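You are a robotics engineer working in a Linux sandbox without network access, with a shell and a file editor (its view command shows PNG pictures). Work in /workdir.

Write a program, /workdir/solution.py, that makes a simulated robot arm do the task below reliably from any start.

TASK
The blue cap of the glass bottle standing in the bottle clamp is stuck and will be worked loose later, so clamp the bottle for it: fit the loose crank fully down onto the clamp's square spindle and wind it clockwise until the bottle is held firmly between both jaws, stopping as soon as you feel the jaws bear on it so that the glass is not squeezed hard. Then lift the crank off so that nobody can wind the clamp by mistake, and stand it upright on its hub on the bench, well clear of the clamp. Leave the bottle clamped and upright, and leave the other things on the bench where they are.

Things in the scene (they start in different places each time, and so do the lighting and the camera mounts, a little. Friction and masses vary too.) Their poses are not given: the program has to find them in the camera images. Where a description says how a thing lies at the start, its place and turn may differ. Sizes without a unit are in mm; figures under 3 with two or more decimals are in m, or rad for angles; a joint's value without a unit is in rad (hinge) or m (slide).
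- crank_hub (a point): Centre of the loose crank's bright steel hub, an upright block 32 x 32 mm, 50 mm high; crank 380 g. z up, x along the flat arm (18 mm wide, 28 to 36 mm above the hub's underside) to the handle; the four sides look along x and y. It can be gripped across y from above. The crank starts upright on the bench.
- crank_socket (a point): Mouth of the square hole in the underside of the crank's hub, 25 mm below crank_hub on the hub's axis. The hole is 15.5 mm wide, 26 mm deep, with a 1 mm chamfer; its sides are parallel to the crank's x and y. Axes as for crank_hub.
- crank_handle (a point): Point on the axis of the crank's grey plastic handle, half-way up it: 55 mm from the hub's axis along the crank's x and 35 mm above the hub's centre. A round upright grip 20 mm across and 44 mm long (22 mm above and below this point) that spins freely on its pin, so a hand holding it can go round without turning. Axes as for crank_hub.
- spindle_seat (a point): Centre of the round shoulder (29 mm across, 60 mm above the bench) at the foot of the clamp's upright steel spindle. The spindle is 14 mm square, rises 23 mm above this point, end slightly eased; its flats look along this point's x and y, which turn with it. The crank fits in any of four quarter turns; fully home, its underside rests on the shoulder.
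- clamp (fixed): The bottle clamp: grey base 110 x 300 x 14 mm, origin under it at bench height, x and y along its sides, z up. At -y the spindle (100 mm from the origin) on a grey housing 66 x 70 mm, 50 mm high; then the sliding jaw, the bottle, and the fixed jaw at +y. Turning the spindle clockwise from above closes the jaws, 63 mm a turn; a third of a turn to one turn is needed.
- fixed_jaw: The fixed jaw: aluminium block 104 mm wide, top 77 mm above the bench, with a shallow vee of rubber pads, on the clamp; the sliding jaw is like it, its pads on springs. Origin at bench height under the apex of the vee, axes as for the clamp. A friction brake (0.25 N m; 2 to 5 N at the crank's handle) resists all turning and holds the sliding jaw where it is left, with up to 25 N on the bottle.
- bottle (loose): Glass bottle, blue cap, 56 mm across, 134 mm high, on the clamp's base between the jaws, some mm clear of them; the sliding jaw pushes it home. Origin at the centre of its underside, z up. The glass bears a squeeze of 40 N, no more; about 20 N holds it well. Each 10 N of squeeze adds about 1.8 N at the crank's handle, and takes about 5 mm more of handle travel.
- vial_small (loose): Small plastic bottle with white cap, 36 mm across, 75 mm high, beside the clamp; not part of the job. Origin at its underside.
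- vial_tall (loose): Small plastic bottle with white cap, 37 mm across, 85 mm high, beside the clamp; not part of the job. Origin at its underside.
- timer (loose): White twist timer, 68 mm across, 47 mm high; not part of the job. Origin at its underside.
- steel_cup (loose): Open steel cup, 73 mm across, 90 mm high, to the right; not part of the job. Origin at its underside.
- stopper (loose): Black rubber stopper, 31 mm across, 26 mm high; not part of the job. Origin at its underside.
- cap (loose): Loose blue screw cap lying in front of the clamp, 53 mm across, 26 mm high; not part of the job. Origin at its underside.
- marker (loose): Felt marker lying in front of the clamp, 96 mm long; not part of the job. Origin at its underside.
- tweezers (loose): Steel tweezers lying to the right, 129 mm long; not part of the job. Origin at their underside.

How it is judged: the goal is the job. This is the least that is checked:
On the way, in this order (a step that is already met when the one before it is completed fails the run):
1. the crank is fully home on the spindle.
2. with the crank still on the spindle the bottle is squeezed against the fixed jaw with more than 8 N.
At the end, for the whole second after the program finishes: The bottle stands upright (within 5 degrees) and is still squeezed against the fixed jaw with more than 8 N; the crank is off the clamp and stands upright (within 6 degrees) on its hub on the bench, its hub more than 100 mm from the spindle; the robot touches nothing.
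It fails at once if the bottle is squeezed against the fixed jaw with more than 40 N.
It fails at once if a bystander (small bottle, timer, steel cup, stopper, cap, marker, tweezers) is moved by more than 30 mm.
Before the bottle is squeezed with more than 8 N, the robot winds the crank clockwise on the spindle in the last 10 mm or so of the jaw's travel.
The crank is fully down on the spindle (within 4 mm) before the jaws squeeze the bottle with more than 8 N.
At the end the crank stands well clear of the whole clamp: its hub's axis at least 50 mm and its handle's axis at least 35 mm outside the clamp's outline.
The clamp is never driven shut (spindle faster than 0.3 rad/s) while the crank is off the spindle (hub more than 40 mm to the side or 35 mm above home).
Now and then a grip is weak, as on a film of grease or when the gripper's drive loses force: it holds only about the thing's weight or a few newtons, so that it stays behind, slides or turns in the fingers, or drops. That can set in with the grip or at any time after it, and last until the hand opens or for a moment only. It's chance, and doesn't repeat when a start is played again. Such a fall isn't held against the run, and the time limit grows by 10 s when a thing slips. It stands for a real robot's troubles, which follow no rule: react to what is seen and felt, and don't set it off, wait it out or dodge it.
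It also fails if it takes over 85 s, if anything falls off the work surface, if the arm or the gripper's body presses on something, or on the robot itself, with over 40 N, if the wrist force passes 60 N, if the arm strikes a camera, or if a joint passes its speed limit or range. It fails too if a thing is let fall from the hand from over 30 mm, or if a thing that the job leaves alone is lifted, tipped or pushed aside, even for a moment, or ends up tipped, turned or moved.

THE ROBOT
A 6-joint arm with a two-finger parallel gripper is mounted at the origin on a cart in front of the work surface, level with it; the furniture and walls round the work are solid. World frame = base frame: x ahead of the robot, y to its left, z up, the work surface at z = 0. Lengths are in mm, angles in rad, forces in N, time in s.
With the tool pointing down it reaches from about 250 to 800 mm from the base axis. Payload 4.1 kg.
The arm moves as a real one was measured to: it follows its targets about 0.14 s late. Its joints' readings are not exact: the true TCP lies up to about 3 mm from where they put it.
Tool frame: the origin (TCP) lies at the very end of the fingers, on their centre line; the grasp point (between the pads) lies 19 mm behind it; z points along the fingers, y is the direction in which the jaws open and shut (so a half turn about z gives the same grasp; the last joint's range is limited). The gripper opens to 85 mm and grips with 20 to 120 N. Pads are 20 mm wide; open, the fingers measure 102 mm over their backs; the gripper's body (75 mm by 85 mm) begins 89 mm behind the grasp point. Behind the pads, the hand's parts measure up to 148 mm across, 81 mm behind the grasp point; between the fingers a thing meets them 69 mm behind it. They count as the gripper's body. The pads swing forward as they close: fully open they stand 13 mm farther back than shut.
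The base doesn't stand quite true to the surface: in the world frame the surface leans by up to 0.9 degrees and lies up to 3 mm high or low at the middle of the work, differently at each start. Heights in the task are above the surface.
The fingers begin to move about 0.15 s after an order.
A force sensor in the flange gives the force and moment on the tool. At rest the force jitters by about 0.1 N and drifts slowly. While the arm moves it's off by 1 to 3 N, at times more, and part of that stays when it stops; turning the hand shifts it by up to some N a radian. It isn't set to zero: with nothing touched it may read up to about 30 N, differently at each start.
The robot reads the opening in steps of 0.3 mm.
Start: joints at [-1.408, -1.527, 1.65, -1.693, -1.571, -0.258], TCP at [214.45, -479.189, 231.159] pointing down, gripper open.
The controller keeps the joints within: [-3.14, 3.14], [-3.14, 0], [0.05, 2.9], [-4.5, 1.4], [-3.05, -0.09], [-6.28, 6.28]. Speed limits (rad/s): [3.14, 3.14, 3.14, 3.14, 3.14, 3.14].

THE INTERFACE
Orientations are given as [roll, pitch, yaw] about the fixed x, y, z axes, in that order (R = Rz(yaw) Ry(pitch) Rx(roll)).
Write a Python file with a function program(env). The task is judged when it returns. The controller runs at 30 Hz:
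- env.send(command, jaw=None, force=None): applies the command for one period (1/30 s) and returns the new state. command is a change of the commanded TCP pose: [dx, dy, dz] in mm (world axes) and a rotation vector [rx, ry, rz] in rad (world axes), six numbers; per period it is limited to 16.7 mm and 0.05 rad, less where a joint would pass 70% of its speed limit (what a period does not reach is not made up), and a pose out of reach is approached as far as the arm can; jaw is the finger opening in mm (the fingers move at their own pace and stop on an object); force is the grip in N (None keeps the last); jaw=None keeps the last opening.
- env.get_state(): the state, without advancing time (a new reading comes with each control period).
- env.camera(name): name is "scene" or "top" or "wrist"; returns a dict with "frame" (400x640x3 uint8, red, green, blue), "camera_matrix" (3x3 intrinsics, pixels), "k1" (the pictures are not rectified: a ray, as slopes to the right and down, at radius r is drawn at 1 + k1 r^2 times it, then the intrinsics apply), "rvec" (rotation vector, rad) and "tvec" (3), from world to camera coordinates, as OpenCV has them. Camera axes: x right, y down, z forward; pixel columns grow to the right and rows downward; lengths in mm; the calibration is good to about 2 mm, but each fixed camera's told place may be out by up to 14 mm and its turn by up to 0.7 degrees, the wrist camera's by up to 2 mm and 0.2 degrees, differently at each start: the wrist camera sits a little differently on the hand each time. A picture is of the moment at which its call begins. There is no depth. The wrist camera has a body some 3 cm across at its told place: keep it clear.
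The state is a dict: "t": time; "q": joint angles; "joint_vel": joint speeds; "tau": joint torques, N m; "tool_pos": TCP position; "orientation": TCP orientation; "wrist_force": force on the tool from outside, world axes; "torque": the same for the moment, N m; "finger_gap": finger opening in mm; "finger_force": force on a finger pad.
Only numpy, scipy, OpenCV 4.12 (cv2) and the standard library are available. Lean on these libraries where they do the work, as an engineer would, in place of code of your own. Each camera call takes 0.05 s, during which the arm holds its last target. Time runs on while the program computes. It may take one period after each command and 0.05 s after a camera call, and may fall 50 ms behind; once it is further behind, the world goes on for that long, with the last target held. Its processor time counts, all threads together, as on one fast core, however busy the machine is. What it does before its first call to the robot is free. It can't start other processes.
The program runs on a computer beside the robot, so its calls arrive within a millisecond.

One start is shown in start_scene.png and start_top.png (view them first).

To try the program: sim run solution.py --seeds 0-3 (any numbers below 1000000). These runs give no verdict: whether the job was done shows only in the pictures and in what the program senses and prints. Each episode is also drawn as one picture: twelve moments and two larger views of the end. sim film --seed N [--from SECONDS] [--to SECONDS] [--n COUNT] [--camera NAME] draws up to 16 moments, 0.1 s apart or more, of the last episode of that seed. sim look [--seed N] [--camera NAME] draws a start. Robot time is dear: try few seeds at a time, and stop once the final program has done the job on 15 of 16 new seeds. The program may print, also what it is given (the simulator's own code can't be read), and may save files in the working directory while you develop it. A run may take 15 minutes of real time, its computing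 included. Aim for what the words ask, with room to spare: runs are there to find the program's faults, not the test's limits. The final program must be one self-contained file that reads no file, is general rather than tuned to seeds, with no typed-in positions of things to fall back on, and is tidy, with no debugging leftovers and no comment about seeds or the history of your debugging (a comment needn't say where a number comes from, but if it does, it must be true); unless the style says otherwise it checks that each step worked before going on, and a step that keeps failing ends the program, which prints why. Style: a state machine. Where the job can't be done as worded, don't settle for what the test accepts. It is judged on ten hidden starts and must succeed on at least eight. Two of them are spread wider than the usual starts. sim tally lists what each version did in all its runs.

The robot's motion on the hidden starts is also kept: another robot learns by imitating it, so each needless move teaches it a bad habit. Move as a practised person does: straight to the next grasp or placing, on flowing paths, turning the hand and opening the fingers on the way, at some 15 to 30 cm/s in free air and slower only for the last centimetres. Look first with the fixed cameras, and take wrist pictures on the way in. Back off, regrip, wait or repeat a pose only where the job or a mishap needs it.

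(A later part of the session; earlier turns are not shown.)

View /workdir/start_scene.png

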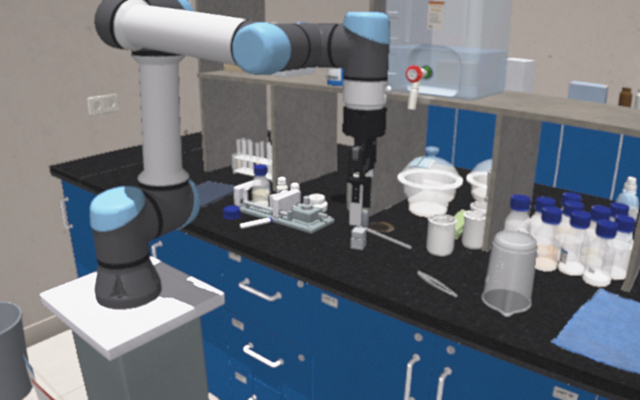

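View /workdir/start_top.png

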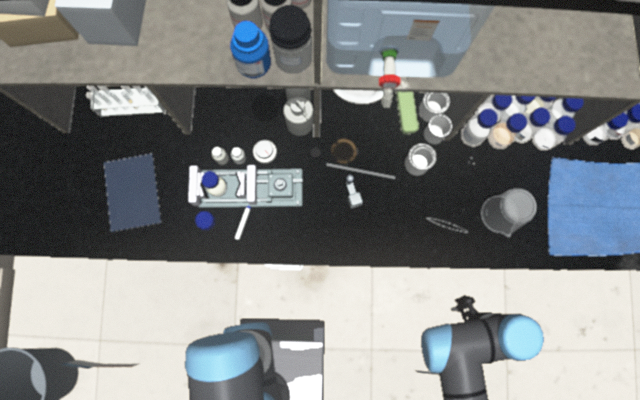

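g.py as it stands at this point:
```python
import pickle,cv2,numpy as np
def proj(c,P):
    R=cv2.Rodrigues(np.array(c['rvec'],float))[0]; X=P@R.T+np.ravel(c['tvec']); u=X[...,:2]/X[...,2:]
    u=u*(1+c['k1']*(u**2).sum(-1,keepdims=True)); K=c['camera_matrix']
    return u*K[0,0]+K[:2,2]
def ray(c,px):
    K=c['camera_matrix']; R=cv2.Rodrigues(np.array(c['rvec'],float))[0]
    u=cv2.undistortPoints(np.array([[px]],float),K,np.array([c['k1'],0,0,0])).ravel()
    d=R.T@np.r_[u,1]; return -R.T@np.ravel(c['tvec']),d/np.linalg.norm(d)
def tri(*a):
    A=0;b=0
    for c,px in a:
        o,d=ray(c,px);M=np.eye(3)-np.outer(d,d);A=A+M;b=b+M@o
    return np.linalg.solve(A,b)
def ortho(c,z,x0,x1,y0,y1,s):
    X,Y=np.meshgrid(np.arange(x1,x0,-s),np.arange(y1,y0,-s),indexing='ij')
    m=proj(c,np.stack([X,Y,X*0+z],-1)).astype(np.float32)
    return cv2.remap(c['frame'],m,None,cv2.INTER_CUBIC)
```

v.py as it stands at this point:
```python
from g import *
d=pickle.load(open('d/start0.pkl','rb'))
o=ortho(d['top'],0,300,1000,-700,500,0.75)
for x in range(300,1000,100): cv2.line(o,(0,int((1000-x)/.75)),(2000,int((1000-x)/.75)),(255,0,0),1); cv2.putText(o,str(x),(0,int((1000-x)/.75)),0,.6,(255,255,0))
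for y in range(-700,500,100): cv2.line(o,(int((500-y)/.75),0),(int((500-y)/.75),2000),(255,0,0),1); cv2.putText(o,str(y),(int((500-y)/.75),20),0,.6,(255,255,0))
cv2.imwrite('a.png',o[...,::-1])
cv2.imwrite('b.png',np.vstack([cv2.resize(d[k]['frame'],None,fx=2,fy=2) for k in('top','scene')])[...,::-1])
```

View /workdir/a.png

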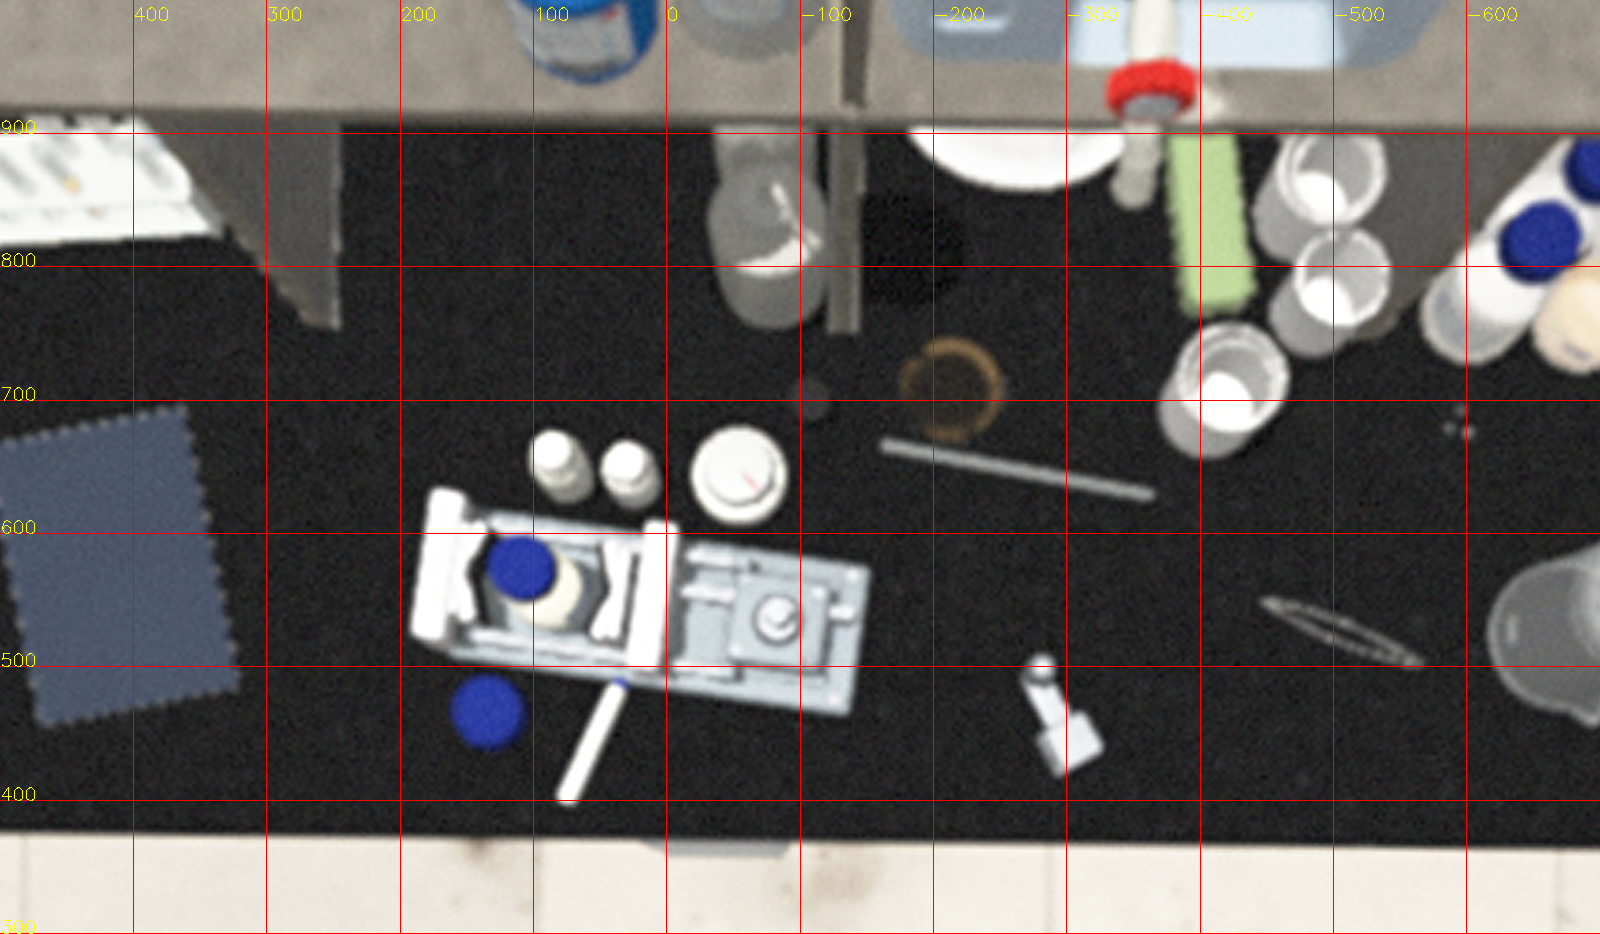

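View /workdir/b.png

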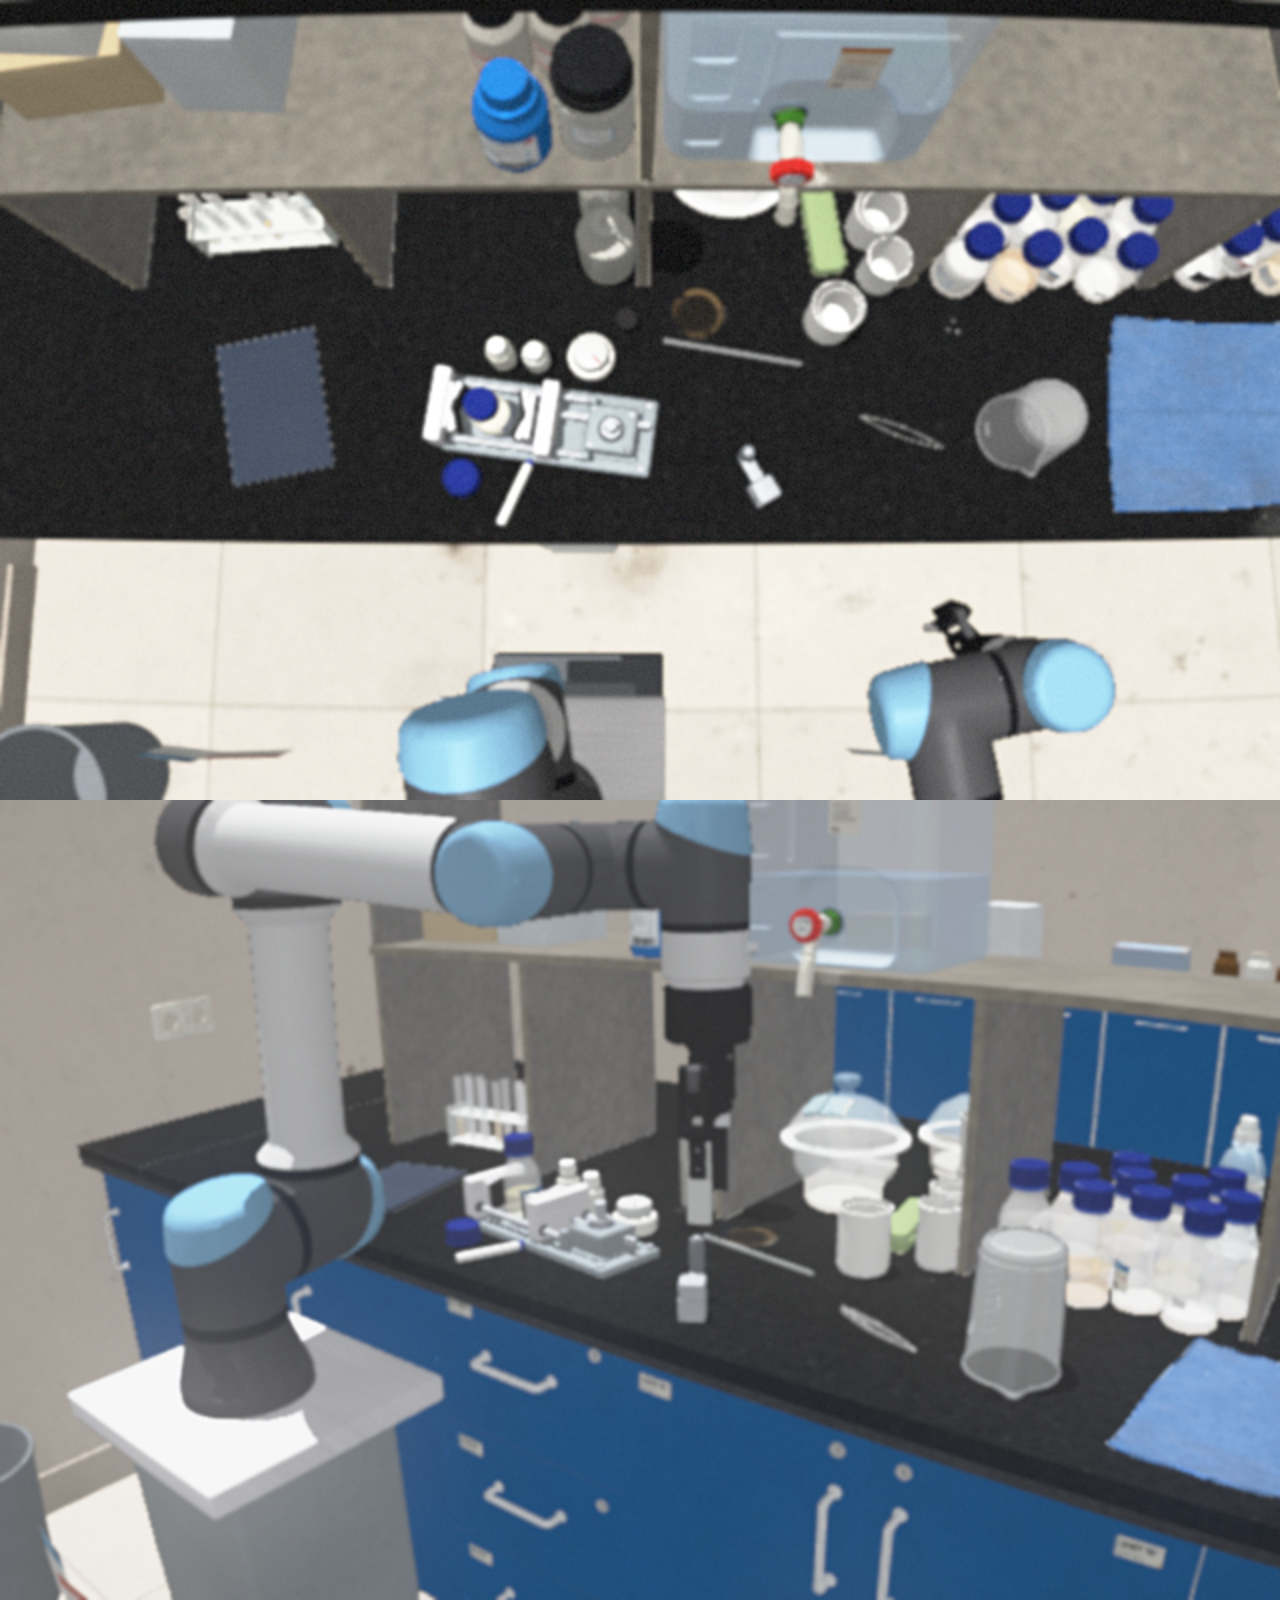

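```bash
cd /workdir; cat > p1.py <<'E'
import numpy as np, cv2, pickle, time, os
def program(env):
    s=env.get_state(); cur=np.r_[s['tool_pos'],s['orientation'][2]]; log=[]; pics=[]
    def snap(tag):
        st=env.get_state(); pics.append((tag,st,env.camera('wrist')))
    def go(g,T,tag,jaw=None,every=0):
        nonlocal cur
        g=np.array(g,float); a=cur.copy(); n=int(T*30)
        for i in range(1,n+1):
            u=i/n; u=u*u*(3-2*u); p=a+(g-a)*u; d=p-cur; cur=p
            s=env.send([*d[:3],0,0,d[3]],jaw=jaw); log.append((tag,cur.copy(),s))
            if every and i%every==0: snap(tag+'m')
    def hold(T,tag): go(cur,T,tag)
    go([438,-297,200,0.38],2,'a',jaw=56,every=20); hold(.5,'h'); snap('c200')
    go([438,-297,110,0.38],1,'b',every=15); hold(.5,'h'); snap('c110')
    go([522,-150,170,0.38],1.5,'c',every=15); hold(.5,'h'); snap('s1')
    go([522,-120,130,0.38],.7,'c'); hold(.5,'h'); snap('s2')
    go([522,-85,110,0.38],.7,'c'); hold(.5,'h'); snap('s3')
    go([522,-85,130,0.38],.7,'c'); hold(.5,'h')
    for k in range(6):
        go([522,-85,130,0.38-(k+1)],1.5,'spin'); snap('spin')
    hold(1,'h')
    pickle.dump((log,pics),open('d/survey.pkl','wb'))
E
sim run p1.py --seeds 0; cat > v.py <<'E'
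from g import *
log,pics=pickle.load(open('d/survey.pkl','rb'))
ims=[p[2]['frame'].copy() for p in pics]
for i,p in zip(ims,pics): cv2.putText(i,p[0],(5,20),0,.7,(255,255,0))
ims+= [ims[0]*0]*(-len(ims)%3)
cv2.imwrite('a.png',np.vstack([np.hstack(ims[i:i+3]) for i in range(0,len(ims),3)])[...,::-1])
print([p[0] for p in pics])
for t,c,s in log[::6]:
    if t=='spin' or t=='h' or 1: print(t,np.round([s['t'],c[3],s['q'][5]],2),np.round(s['tool_pos']-c[:3],2),np.round(s['wrist_force'],2),np.round(s['torque'],3),round(s['tau'][5],2))
E
python3 v.py; python3 -c "import matplotlib"
```

View /workdir/a.png

```text
seed 0: ran (21.93 s, 0.08 s of it while the program computed)
  peaks (forces smoothed over 0.04 s; joint_speed as a share of its limit): {'wrist_N': 1.29, 'joint_speed': 0.31}
seed 0 drawn, picture: /workdir/pics/film_3_0.png
1 run
['am', 'am', 'am', 'c200', 'bm', 'bm', 'c110', 'cm', 'cm', 'cm', 's1', 's2', 's3', 'spin', 'spin', 'spin', 'spin', 'spin', 'spin']
a [ 0.03 -1.15 -0.26] [-0.18 -0.15  0.03] [  6.74  12.29 -20.45] [ 0.386 -0.028  0.102] 0.0
a [ 0.23 -1.09 -0.27] [-5.9  -4.82  0.8 ] [  4.87  11.74 -21.3 ] [0.336 0.045 0.109] -0.24
a [ 0.43 -0.97 -0.33] [-12.2  -10.     1.66] [  4.71  11.55 -20.09] [0.341 0.063 0.094] -0.21
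a [ 0.63 -0.79 -0.42] [-16.86 -13.91   2.36] [  3.42  13.11 -21.12] [0.33  0.071 0.097] -0.1
a [ 0.88 -0.57 -0.55] [-18.7  -15.46   2.63] [  1.08  10.92 -20.99] [0.236 0.139 0.09 ] -0.24
a [ 1.08 -0.35 -0.69] [-21.04 -17.51   3.  ] [  0.49  12.45 -20.06] [0.234 0.124 0.067] -0.02
a [ 1.28 -0.12 -0.83] [-20.69 -17.21   2.93] [ -1.92  10.56 -20.23] [0.205 0.126 0.065] 0.07
a [ 1.53  0.08 -0.98] [-15.37 -12.69   2.17] [ -3.59   9.2  -20.88] [0.074 0.206 0.051] -0.23
a [ 1.73  0.24 -1.08] [-14.65 -12.13   2.06] [ -1.73   8.55 -20.69] [0.091 0.077 0.04 ] 0.11
a [ 1.93  0.35 -1.17] [-9.29 -7.66  1.34] [ -2.22   7.13 -19.99] [0.071 0.069 0.031] 0.2
h [ 2.18  0.38 -1.23] [-1.13 -0.89  0.14] [ -3.55   6.55 -20.59] [0.052 0.06  0.042] 0.18
h [ 2.38  0.38 -1.23] [-0.05 -0.04  0.01] [ -3.83   5.96 -20.95] [0.01  0.102 0.028] 0.02
h [ 2.58  0.38 -1.23] [-0.  0.  0.] [ -3.56   6.06 -20.85] [0.009 0.103 0.034] -0.03
b [ 2.83  0.38 -1.23] [ 0.04 -0.05  3.88] [ -3.47   6.03 -20.12] [0.017 0.113 0.025] 0.02
b [ 3.03  0.38 -1.23] [ 0.1  -0.11 12.64] [ -2.65   5.67 -19.43] [0.032 0.082 0.02 ] -0.03
b [ 3.28  0.38 -1.23] [-0.03  0.03 11.1 ] [ -3.32   6.04 -21.54] [0.046 0.109 0.026] -0.01
b [ 3.48  0.38 -1.23] [ 0.09 -0.1  15.  ] [ -3.4    6.79 -20.5 ] [0.024 0.1   0.024] -0.02
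b [ 3.68  0.38 -1.23] [-0.02  0.02  8.45] [ -3.26   6.21 -20.58] [0.019 0.095 0.025] 0.0
h [ 3.93  0.38 -1.23] [-0.04  0.05  0.34] [ -3.78   6.22 -20.88] [0.016 0.099 0.034] 0.01
h [ 4.13  0.38 -1.23] [-0.   -0.    0.02] [ -3.45   6.   -19.98] [0.032 0.104 0.029] 0.01
c [ 4.38  0.38 -1.23] [-0.12 -0.22 -0.08] [ -3.47   6.18 -20.28] [0.028 0.104 0.028] 0.03
c [ 4.58  0.38 -1.23] [-3.83 -6.66 -2.75] [ -3.42   5.49 -20.77] [-0.038  0.116  0.028] 0.13
c [ 4.78  0.38 -1.2 ] [ -7.55 -13.25  -5.43] [ -4.21   5.2  -21.06] [-0.032  0.124  0.028] 0.1
c [ 5.03  0.38 -1.14] [ -8.91 -15.68  -6.42] [ -3.13   5.02 -20.98] [-0.053  0.118  0.004] 0.17
c [ 5.23  0.38 -1.09] [-10.47 -18.64  -7.57] [ -3.01   5.03 -20.93] [0.01  0.093 0.029] -0.02
c [ 5.48  0.38 -1.01] [ -6.29 -11.45  -4.55] [ -2.91   6.42 -20.28] [ 0.168 -0.005  0.031] -0.34
c [ 5.68  0.38 -0.96] [ -7.3  -12.98  -5.27] [ -3.08   6.08 -19.98] [0.011 0.108 0.039] -0.07
c [ 5.88  0.38 -0.93] [-3.73 -6.69 -2.68] [ -3.06   5.37 -19.76] [0.05  0.075 0.032] -0.12
h [ 6.13  0.38 -0.91] [-0.14 -0.28 -0.11] [ -3.62   6.09 -21.05] [0.014 0.084 0.018] -0.04
h [ 6.33  0.38 -0.91] [-0.   -0.   -0.01] [ -3.14   5.97 -21.08] [0.014 0.084 0.022] -0.01
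c [ 6.58  0.38 -0.91] [ 0.   -0.2   0.26] [ -3.07   6.11 -20.77] [0.017 0.097 0.024] -0.01
c [ 6.78  0.38 -0.9 ] [ 0.07 -5.34  7.08] [ -4.01   5.32 -20.04] [-0.026  0.108  0.02 ] 0.06
c [ 6.98  0.38 -0.89] [ 0.08 -7.92 10.51] [ -3.42   6.01 -20.21] [0.006 0.107 0.037] -0.01
c [ 7.18  0.38 -0.87] [ 0.01 -5.23  6.95] [ -3.55   6.71 -20.36] [0.061 0.087 0.034] -0.05
h [ 7.38  0.38 -0.86] [-0.05 -0.47  0.65] [ -3.15   5.74 -20.47] [0.032 0.094 0.016] -0.07
h [ 7.58  0.38 -0.86] [-0.01 -0.02  0.03] [ -2.73   5.87 -20.47] [0.017 0.077 0.024] -0.0
c [ 7.83  0.38 -0.86] [-0.   -0.23  0.13] [ -2.98   5.91 -20.37] [0.013 0.079 0.013] 0.0
c [ 8.03  0.38 -0.85] [ 0.05 -6.21  3.55] [ -3.27   5.34 -20.38] [-0.008  0.085  0.013] 0.09
c [ 8.23  0.38 -0.83] [ 0.05 -9.2   5.25] [ -3.54   5.53 -19.7 ] [0.001 0.1   0.03 ] 0.02
c [ 8.43  0.38 -0.81] [ 0.01 -6.1   3.48] [ -3.79   5.42 -20.42] [0.041 0.088 0.025] -0.09
h [ 8.63  0.38 -0.8 ] [-0.03 -0.56  0.33] [ -3.41   5.49 -21.14] [0.021 0.098 0.032] -0.06
h [ 8.83  0.38 -0.8 ] [ 0.   -0.02  0.02] [ -3.47   5.79 -20.49] [0.017 0.088 0.025] -0.0
c [ 9.08  0.38 -0.8 ] [ 0.   -0.   -0.13] [ -3.61   5.87 -20.47] [0.007 0.1   0.035] -0.0
c [ 9.28  0.38 -0.8 ] [-0.05  0.02 -3.56] [ -3.23   5.84 -20.3 ] [0.021 0.092 0.014] 0.0
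c [ 9.48  0.38 -0.8 ] [-0.01  0.   -5.27] [ -2.94   5.8  -20.84] [0.005 0.075 0.024] 0.01
c [ 9.68  0.38 -0.8 ] [ 0.04 -0.01 -3.47] [ -3.06   5.5  -20.57] [0.012 0.097 0.025] 0.03
h [ 9.88  0.38 -0.8 ] [ 0.05 -0.01 -0.3 ] [ -3.29   5.7  -20.58] [0.015 0.094 0.028] 0.0
h [10.08  0.38 -0.8 ] [ 0.01 -0.01 -0.01] [ -3.36   5.98 -20.42] [0.005 0.097 0.035] -0.03
spin [10.28  0.38 -0.8 ] [0. 0. 0.] [ -3.12   6.05 -20.34] [0.018 0.093 0.039] 0.03
spin [10.48  0.31 -0.78] [-0. -0. -0.] [ -2.98   6.55 -20.68] [0.043 0.091 0.031] 0.42
spin [10.68  0.18 -0.68] [ 0.   -0.    0.01] [ -2.44   6.92 -20.02] [0.05  0.105 0.027] 0.29
spin [10.88 -0.   -0.53] [-0.  0. -0.] [ -2.48   8.02 -20.24] [0.096 0.113 0.031] 0.14
spin [11.08 -0.2  -0.34] [ 0. -0.  0.] [ -1.75   8.76 -21.8 ] [0.142 0.128 0.04 ] -0.06
spin [11.28 -0.39 -0.15] [-0. -0. -0.] [ -0.88  10.5  -20.94] [0.202 0.121 0.062] -0.15
spin [11.48 -0.54  0.03] [ 0.01 -0.01  0.01] [  0.47  11.42 -21.69] [0.249 0.122 0.059] -0.28
spin [11.68 -0.61  0.15] [0.01 0.   0.01] [  1.84  11.39 -20.15] [0.281 0.091 0.072] -0.4
spin [11.93 -0.64  0.2 ] [-0.  0. -0.] [  2.85  11.92 -20.87] [0.297 0.073 0.069] 0.21
spin [12.13 -0.75  0.26] [0.   0.   0.01] [  2.37  12.05 -21.21] [0.302 0.082 0.083] 0.37
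spin [12.33 -0.91  0.39] [0. 0. 0.] [  3.61  12.78 -19.94] [0.348 0.055 0.084] 0.2
spin [12.53 -1.1   0.56] [0. 0. 0.] [  4.75  13.94 -20.54] [0.383 0.015 0.098] 0.06
spin [12.73 -1.3   0.76] [0. 0. 0.] [  5.91  12.02 -20.49] [ 0.413 -0.019  0.112] -0.09
spin [12.93 -1.47  0.95] [ 0.   -0.    0.01] [  7.93  11.68 -20.82] [ 0.426 -0.08   0.119] -0.24
spin [13.13 -1.59  1.1 ] [-0.  0. -0.] [  8.87  11.04 -20.41] [ 0.435 -0.114  0.121] -0.35
spin [13.38 -1.62  1.19] [-0. -0.  0.] [  9.62  10.95 -21.09] [ 0.451 -0.135  0.128] -0.32
spin [13.58 -1.69  1.22] [-0. -0.  0.] [ 10.11  10.51 -20.79] [ 0.44  -0.16   0.135] 0.37
spin [13.78 -1.82  1.32] [0.01 0.   0.  ] [ 10.45  10.33 -20.28] [ 0.457 -0.175  0.133] 0.32
spin [13.98 -2.    1.47] [ 0.   -0.    0.01] [ 11.01   9.35 -19.67] [ 0.442 -0.22   0.14 ] 0.16
spin [14.18 -2.2   1.66] [ 0. -0.  0.] [ 12.01   7.9  -20.42] [ 0.407 -0.282  0.135] -0.01
spin [14.38 -2.39  1.85] [0.   0.   0.01] [ 12.79   5.38 -20.63] [ 0.378 -0.318  0.141] -0.15
spin [14.58 -2.54  2.03] [0. 0. 0.] [ 13.54   5.17 -21.75] [ 0.369 -0.361  0.135] -0.32
spin [14.78 -2.61  2.15] [-0. -0. -0.] [ 13.12   4.06 -20.36] [ 0.346 -0.399  0.134] -0.46
spin [15.03 -2.64  2.2 ] [0. 0. 0.] [ 12.95   3.28 -20.73] [ 0.327 -0.388  0.136] 0.23
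spin [15.23 -2.75  2.26] [ 0. -0.  0.] [ 13.44   2.91 -21.06] [ 0.309 -0.415  0.135] 0.34
spin [15.43 -2.91  2.39] [-0.  0.  0.] [ 12.99   1.69 -21.11] [ 0.271 -0.417  0.121] 0.23
spin [15.63 -3.1   2.56] [0. 0. 0.] [ 12.84   0.55 -21.02] [ 0.226 -0.453  0.128] 0.05
spin [15.83 -3.3   2.76] [0. 0. 0.] [ 11.51  -0.55 -20.44] [ 0.162 -0.423  0.102] -0.12
spin [16.03 -3.47  2.95] [ 0. -0.  0.] [ 11.16  -2.12 -20.53] [ 0.122 -0.464  0.101] -0.26
spin [16.23 -3.59  3.1 ] [ 0.   -0.    0.01] [  9.31  -2.62 -20.71] [ 0.088 -0.424  0.085] -0.35
spin [16.48 -3.62  3.19] [0.   0.   0.01] [  9.33  -3.07 -21.13] [ 0.059 -0.447  0.082] -0.31
spin [16.68 -3.69  3.22] [0.   0.   0.01] [  7.86  -2.98 -20.99] [ 0.049 -0.43   0.087] 0.36
spin [16.88 -3.82  3.32] [0.   0.   0.01] [  8.68  -4.07 -20.38] [ 0.001 -0.428  0.082] 0.3
spin [17.08 -4.    3.47] [ 0.  0. -0.] [  6.5   -4.27 -19.6 ] [-0.01  -0.374  0.066] 0.12
spin [17.28 -4.2   3.66] [ 0. -0.  0.] [  4.96  -3.67 -20.69] [-0.054 -0.362  0.042] -0.03
spin [17.48 -4.39  3.85] [ 0.   -0.01 -0.  ] [  3.77  -3.8  -21.7 ] [-0.101 -0.303  0.056] -0.17
spin [17.68 -4.54  4.03] [ 0. -0.  0.] [  1.17  -2.9  -20.68] [-0.118 -0.276  0.027] -0.29
spin [17.88 -4.61  4.15] [ 0.   -0.    0.01] [  1.36  -2.98 -21.13] [-0.118 -0.242  0.032] -0.45
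spin [18.13 -4.64  4.2 ] [-0.  0.  0.] [  0.77  -2.78 -20.55] [-0.124 -0.24   0.023] 0.23
spin [18.33 -4.75  4.26] [-0. -0.  0.] [  0.66  -3.37 -20.53] [-0.153 -0.215  0.034] 0.35
spin [18.53 -4.91  4.39] [0. 0. 0.] [ -0.78  -2.07 -19.9 ] [-0.138 -0.165  0.02 ] 0.22
spin [18.73 -5.1   4.56] [-0.    0.01 -0.  ] [ -1.71  -0.7  -20.65] [-0.132 -0.108  0.024] 0.04
spin [18.93 -5.3   4.76] [-0.  0.  0.] [ -2.25   0.73 -21.41] [-0.12  -0.058  0.01 ] -0.1
spin [19.13 -5.47  4.95] [-0.   -0.    0.01] [ -3.38   1.09 -20.93] [-0.094 -0.023  0.02 ] -0.26
spin [19.33 -5.59  5.1 ] [ 0.   -0.    0.01] [ -4.25   2.34 -21.57] [-0.07   0.034  0.02 ] -0.36
h [19.58 -5.62  5.19] [-0.  0.  0.] [ -2.79   4.15 -20.69] [-0.044  0.027  0.012] -0.35
h [19.78 -5.62  5.2 ] [0. 0. 0.] [ -3.06   4.19 -20.15] [-0.023  0.055  0.026] -0.04
h [19.98 -5.62  5.2 ] [ 0. -0.  0.] [ -3.64   3.89 -20.41] [-0.033  0.049  0.014] -0.02
h [20.18 -5.62  5.2 ] [-0. -0.  0.] [ -3.33   4.08 -20.39] [-0.035  0.041  0.018] 0.01
h [20.38 -5.62  5.2 ] [ 0.   -0.01  0.01] [ -3.35   4.11 -20.26] [-0.038  0.043  0.01 ] -0.03
Traceback (most recent call last):
  File "<string>", line 1, in <module>
    import matplotlib
ModuleNotFoundError: No module named 'matplotlib'
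```

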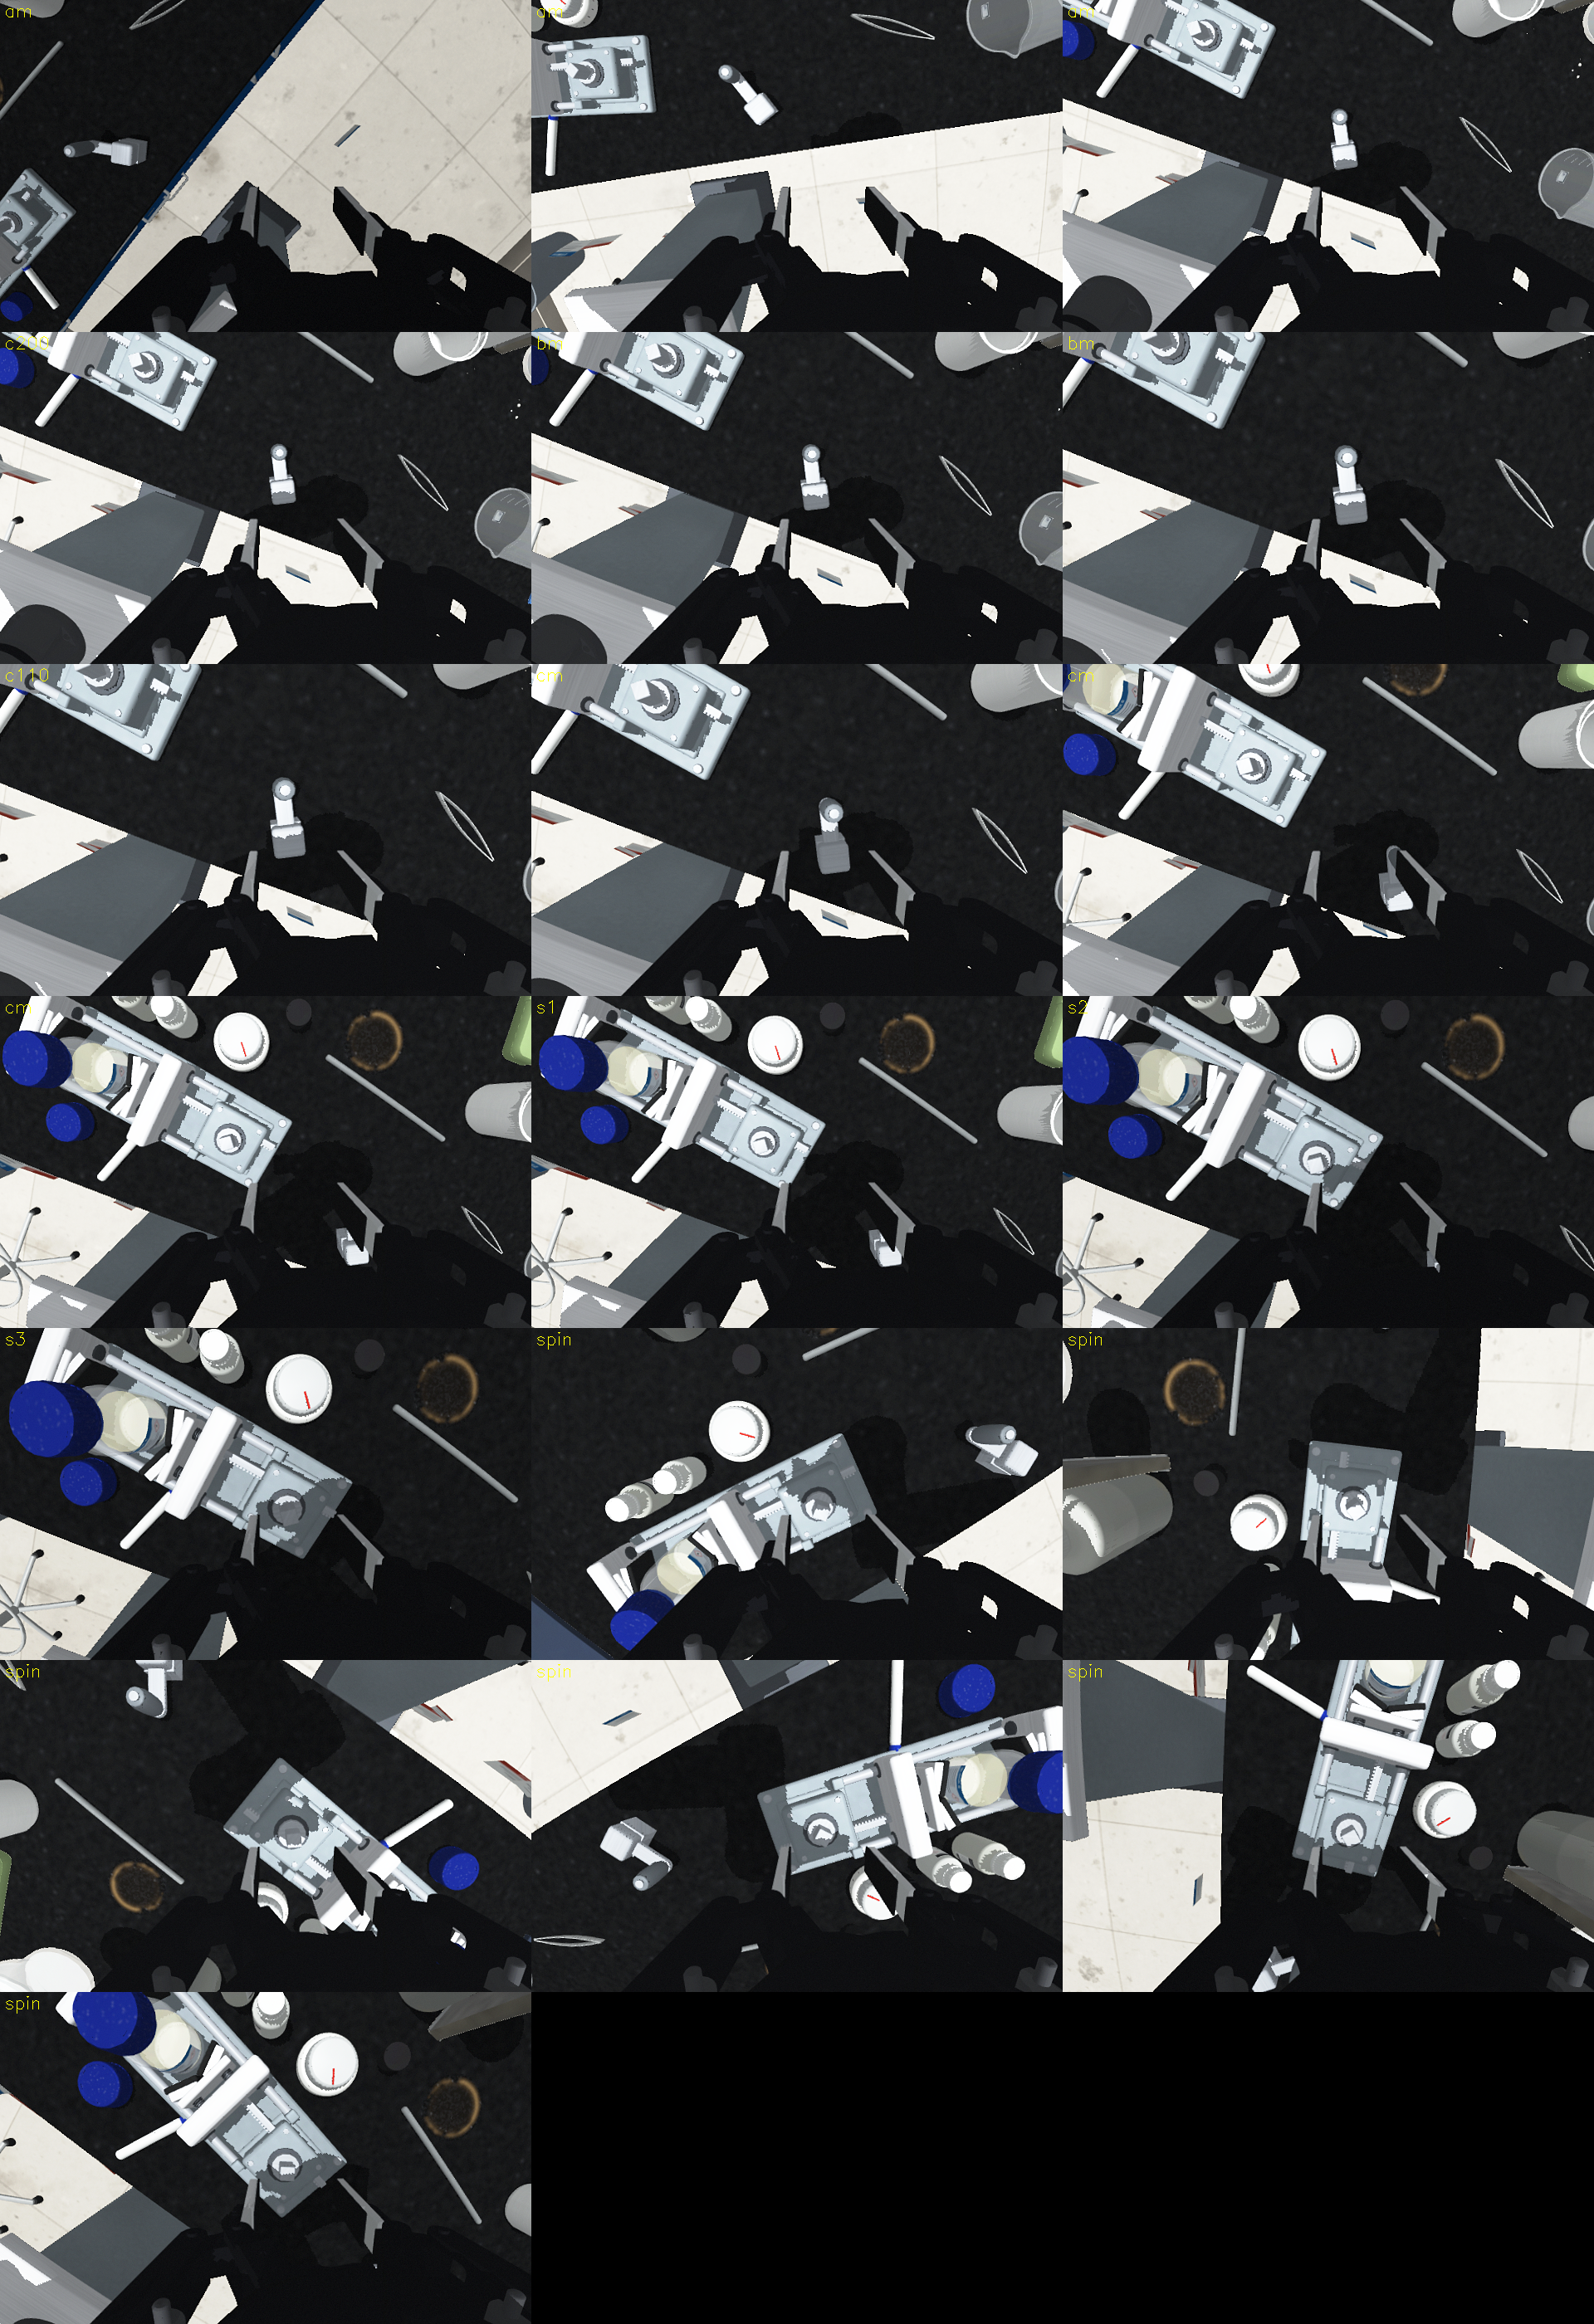

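```bash
cd /workdir; cat > v.py <<'E'
from g import *
log,pics=pickle.load(open('d/survey.pkl','rb'))
def crop(c,P,r,f):
    u,v=np.round(proj(c,np.array(P,float))).astype(int)
    im=cv2.copyMakeBorder(c['frame'],200,200,200,200,0)
    return cv2.resize(im[v+200-r:v+200+r,u+200-r:u+200+r],None,fx=f,fy=f,interpolation=cv2.INTER_CUBIC)
a=[crop(pics[i][2],(522,-85,60),60,4) for i in (1,3,7,8,10,11,12,14,16,17,18,15)]
b=[crop(pics[i][2],(460,-290,40),60,4) for i in (0,1,6,13)]
a+=b
cv2.imwrite('a.png',np.vstack([np.hstack(a[i:i+4]) for i in range(0,16,4)])[...,::-1])
E
python3 v.py
```

View /workdir/a.png

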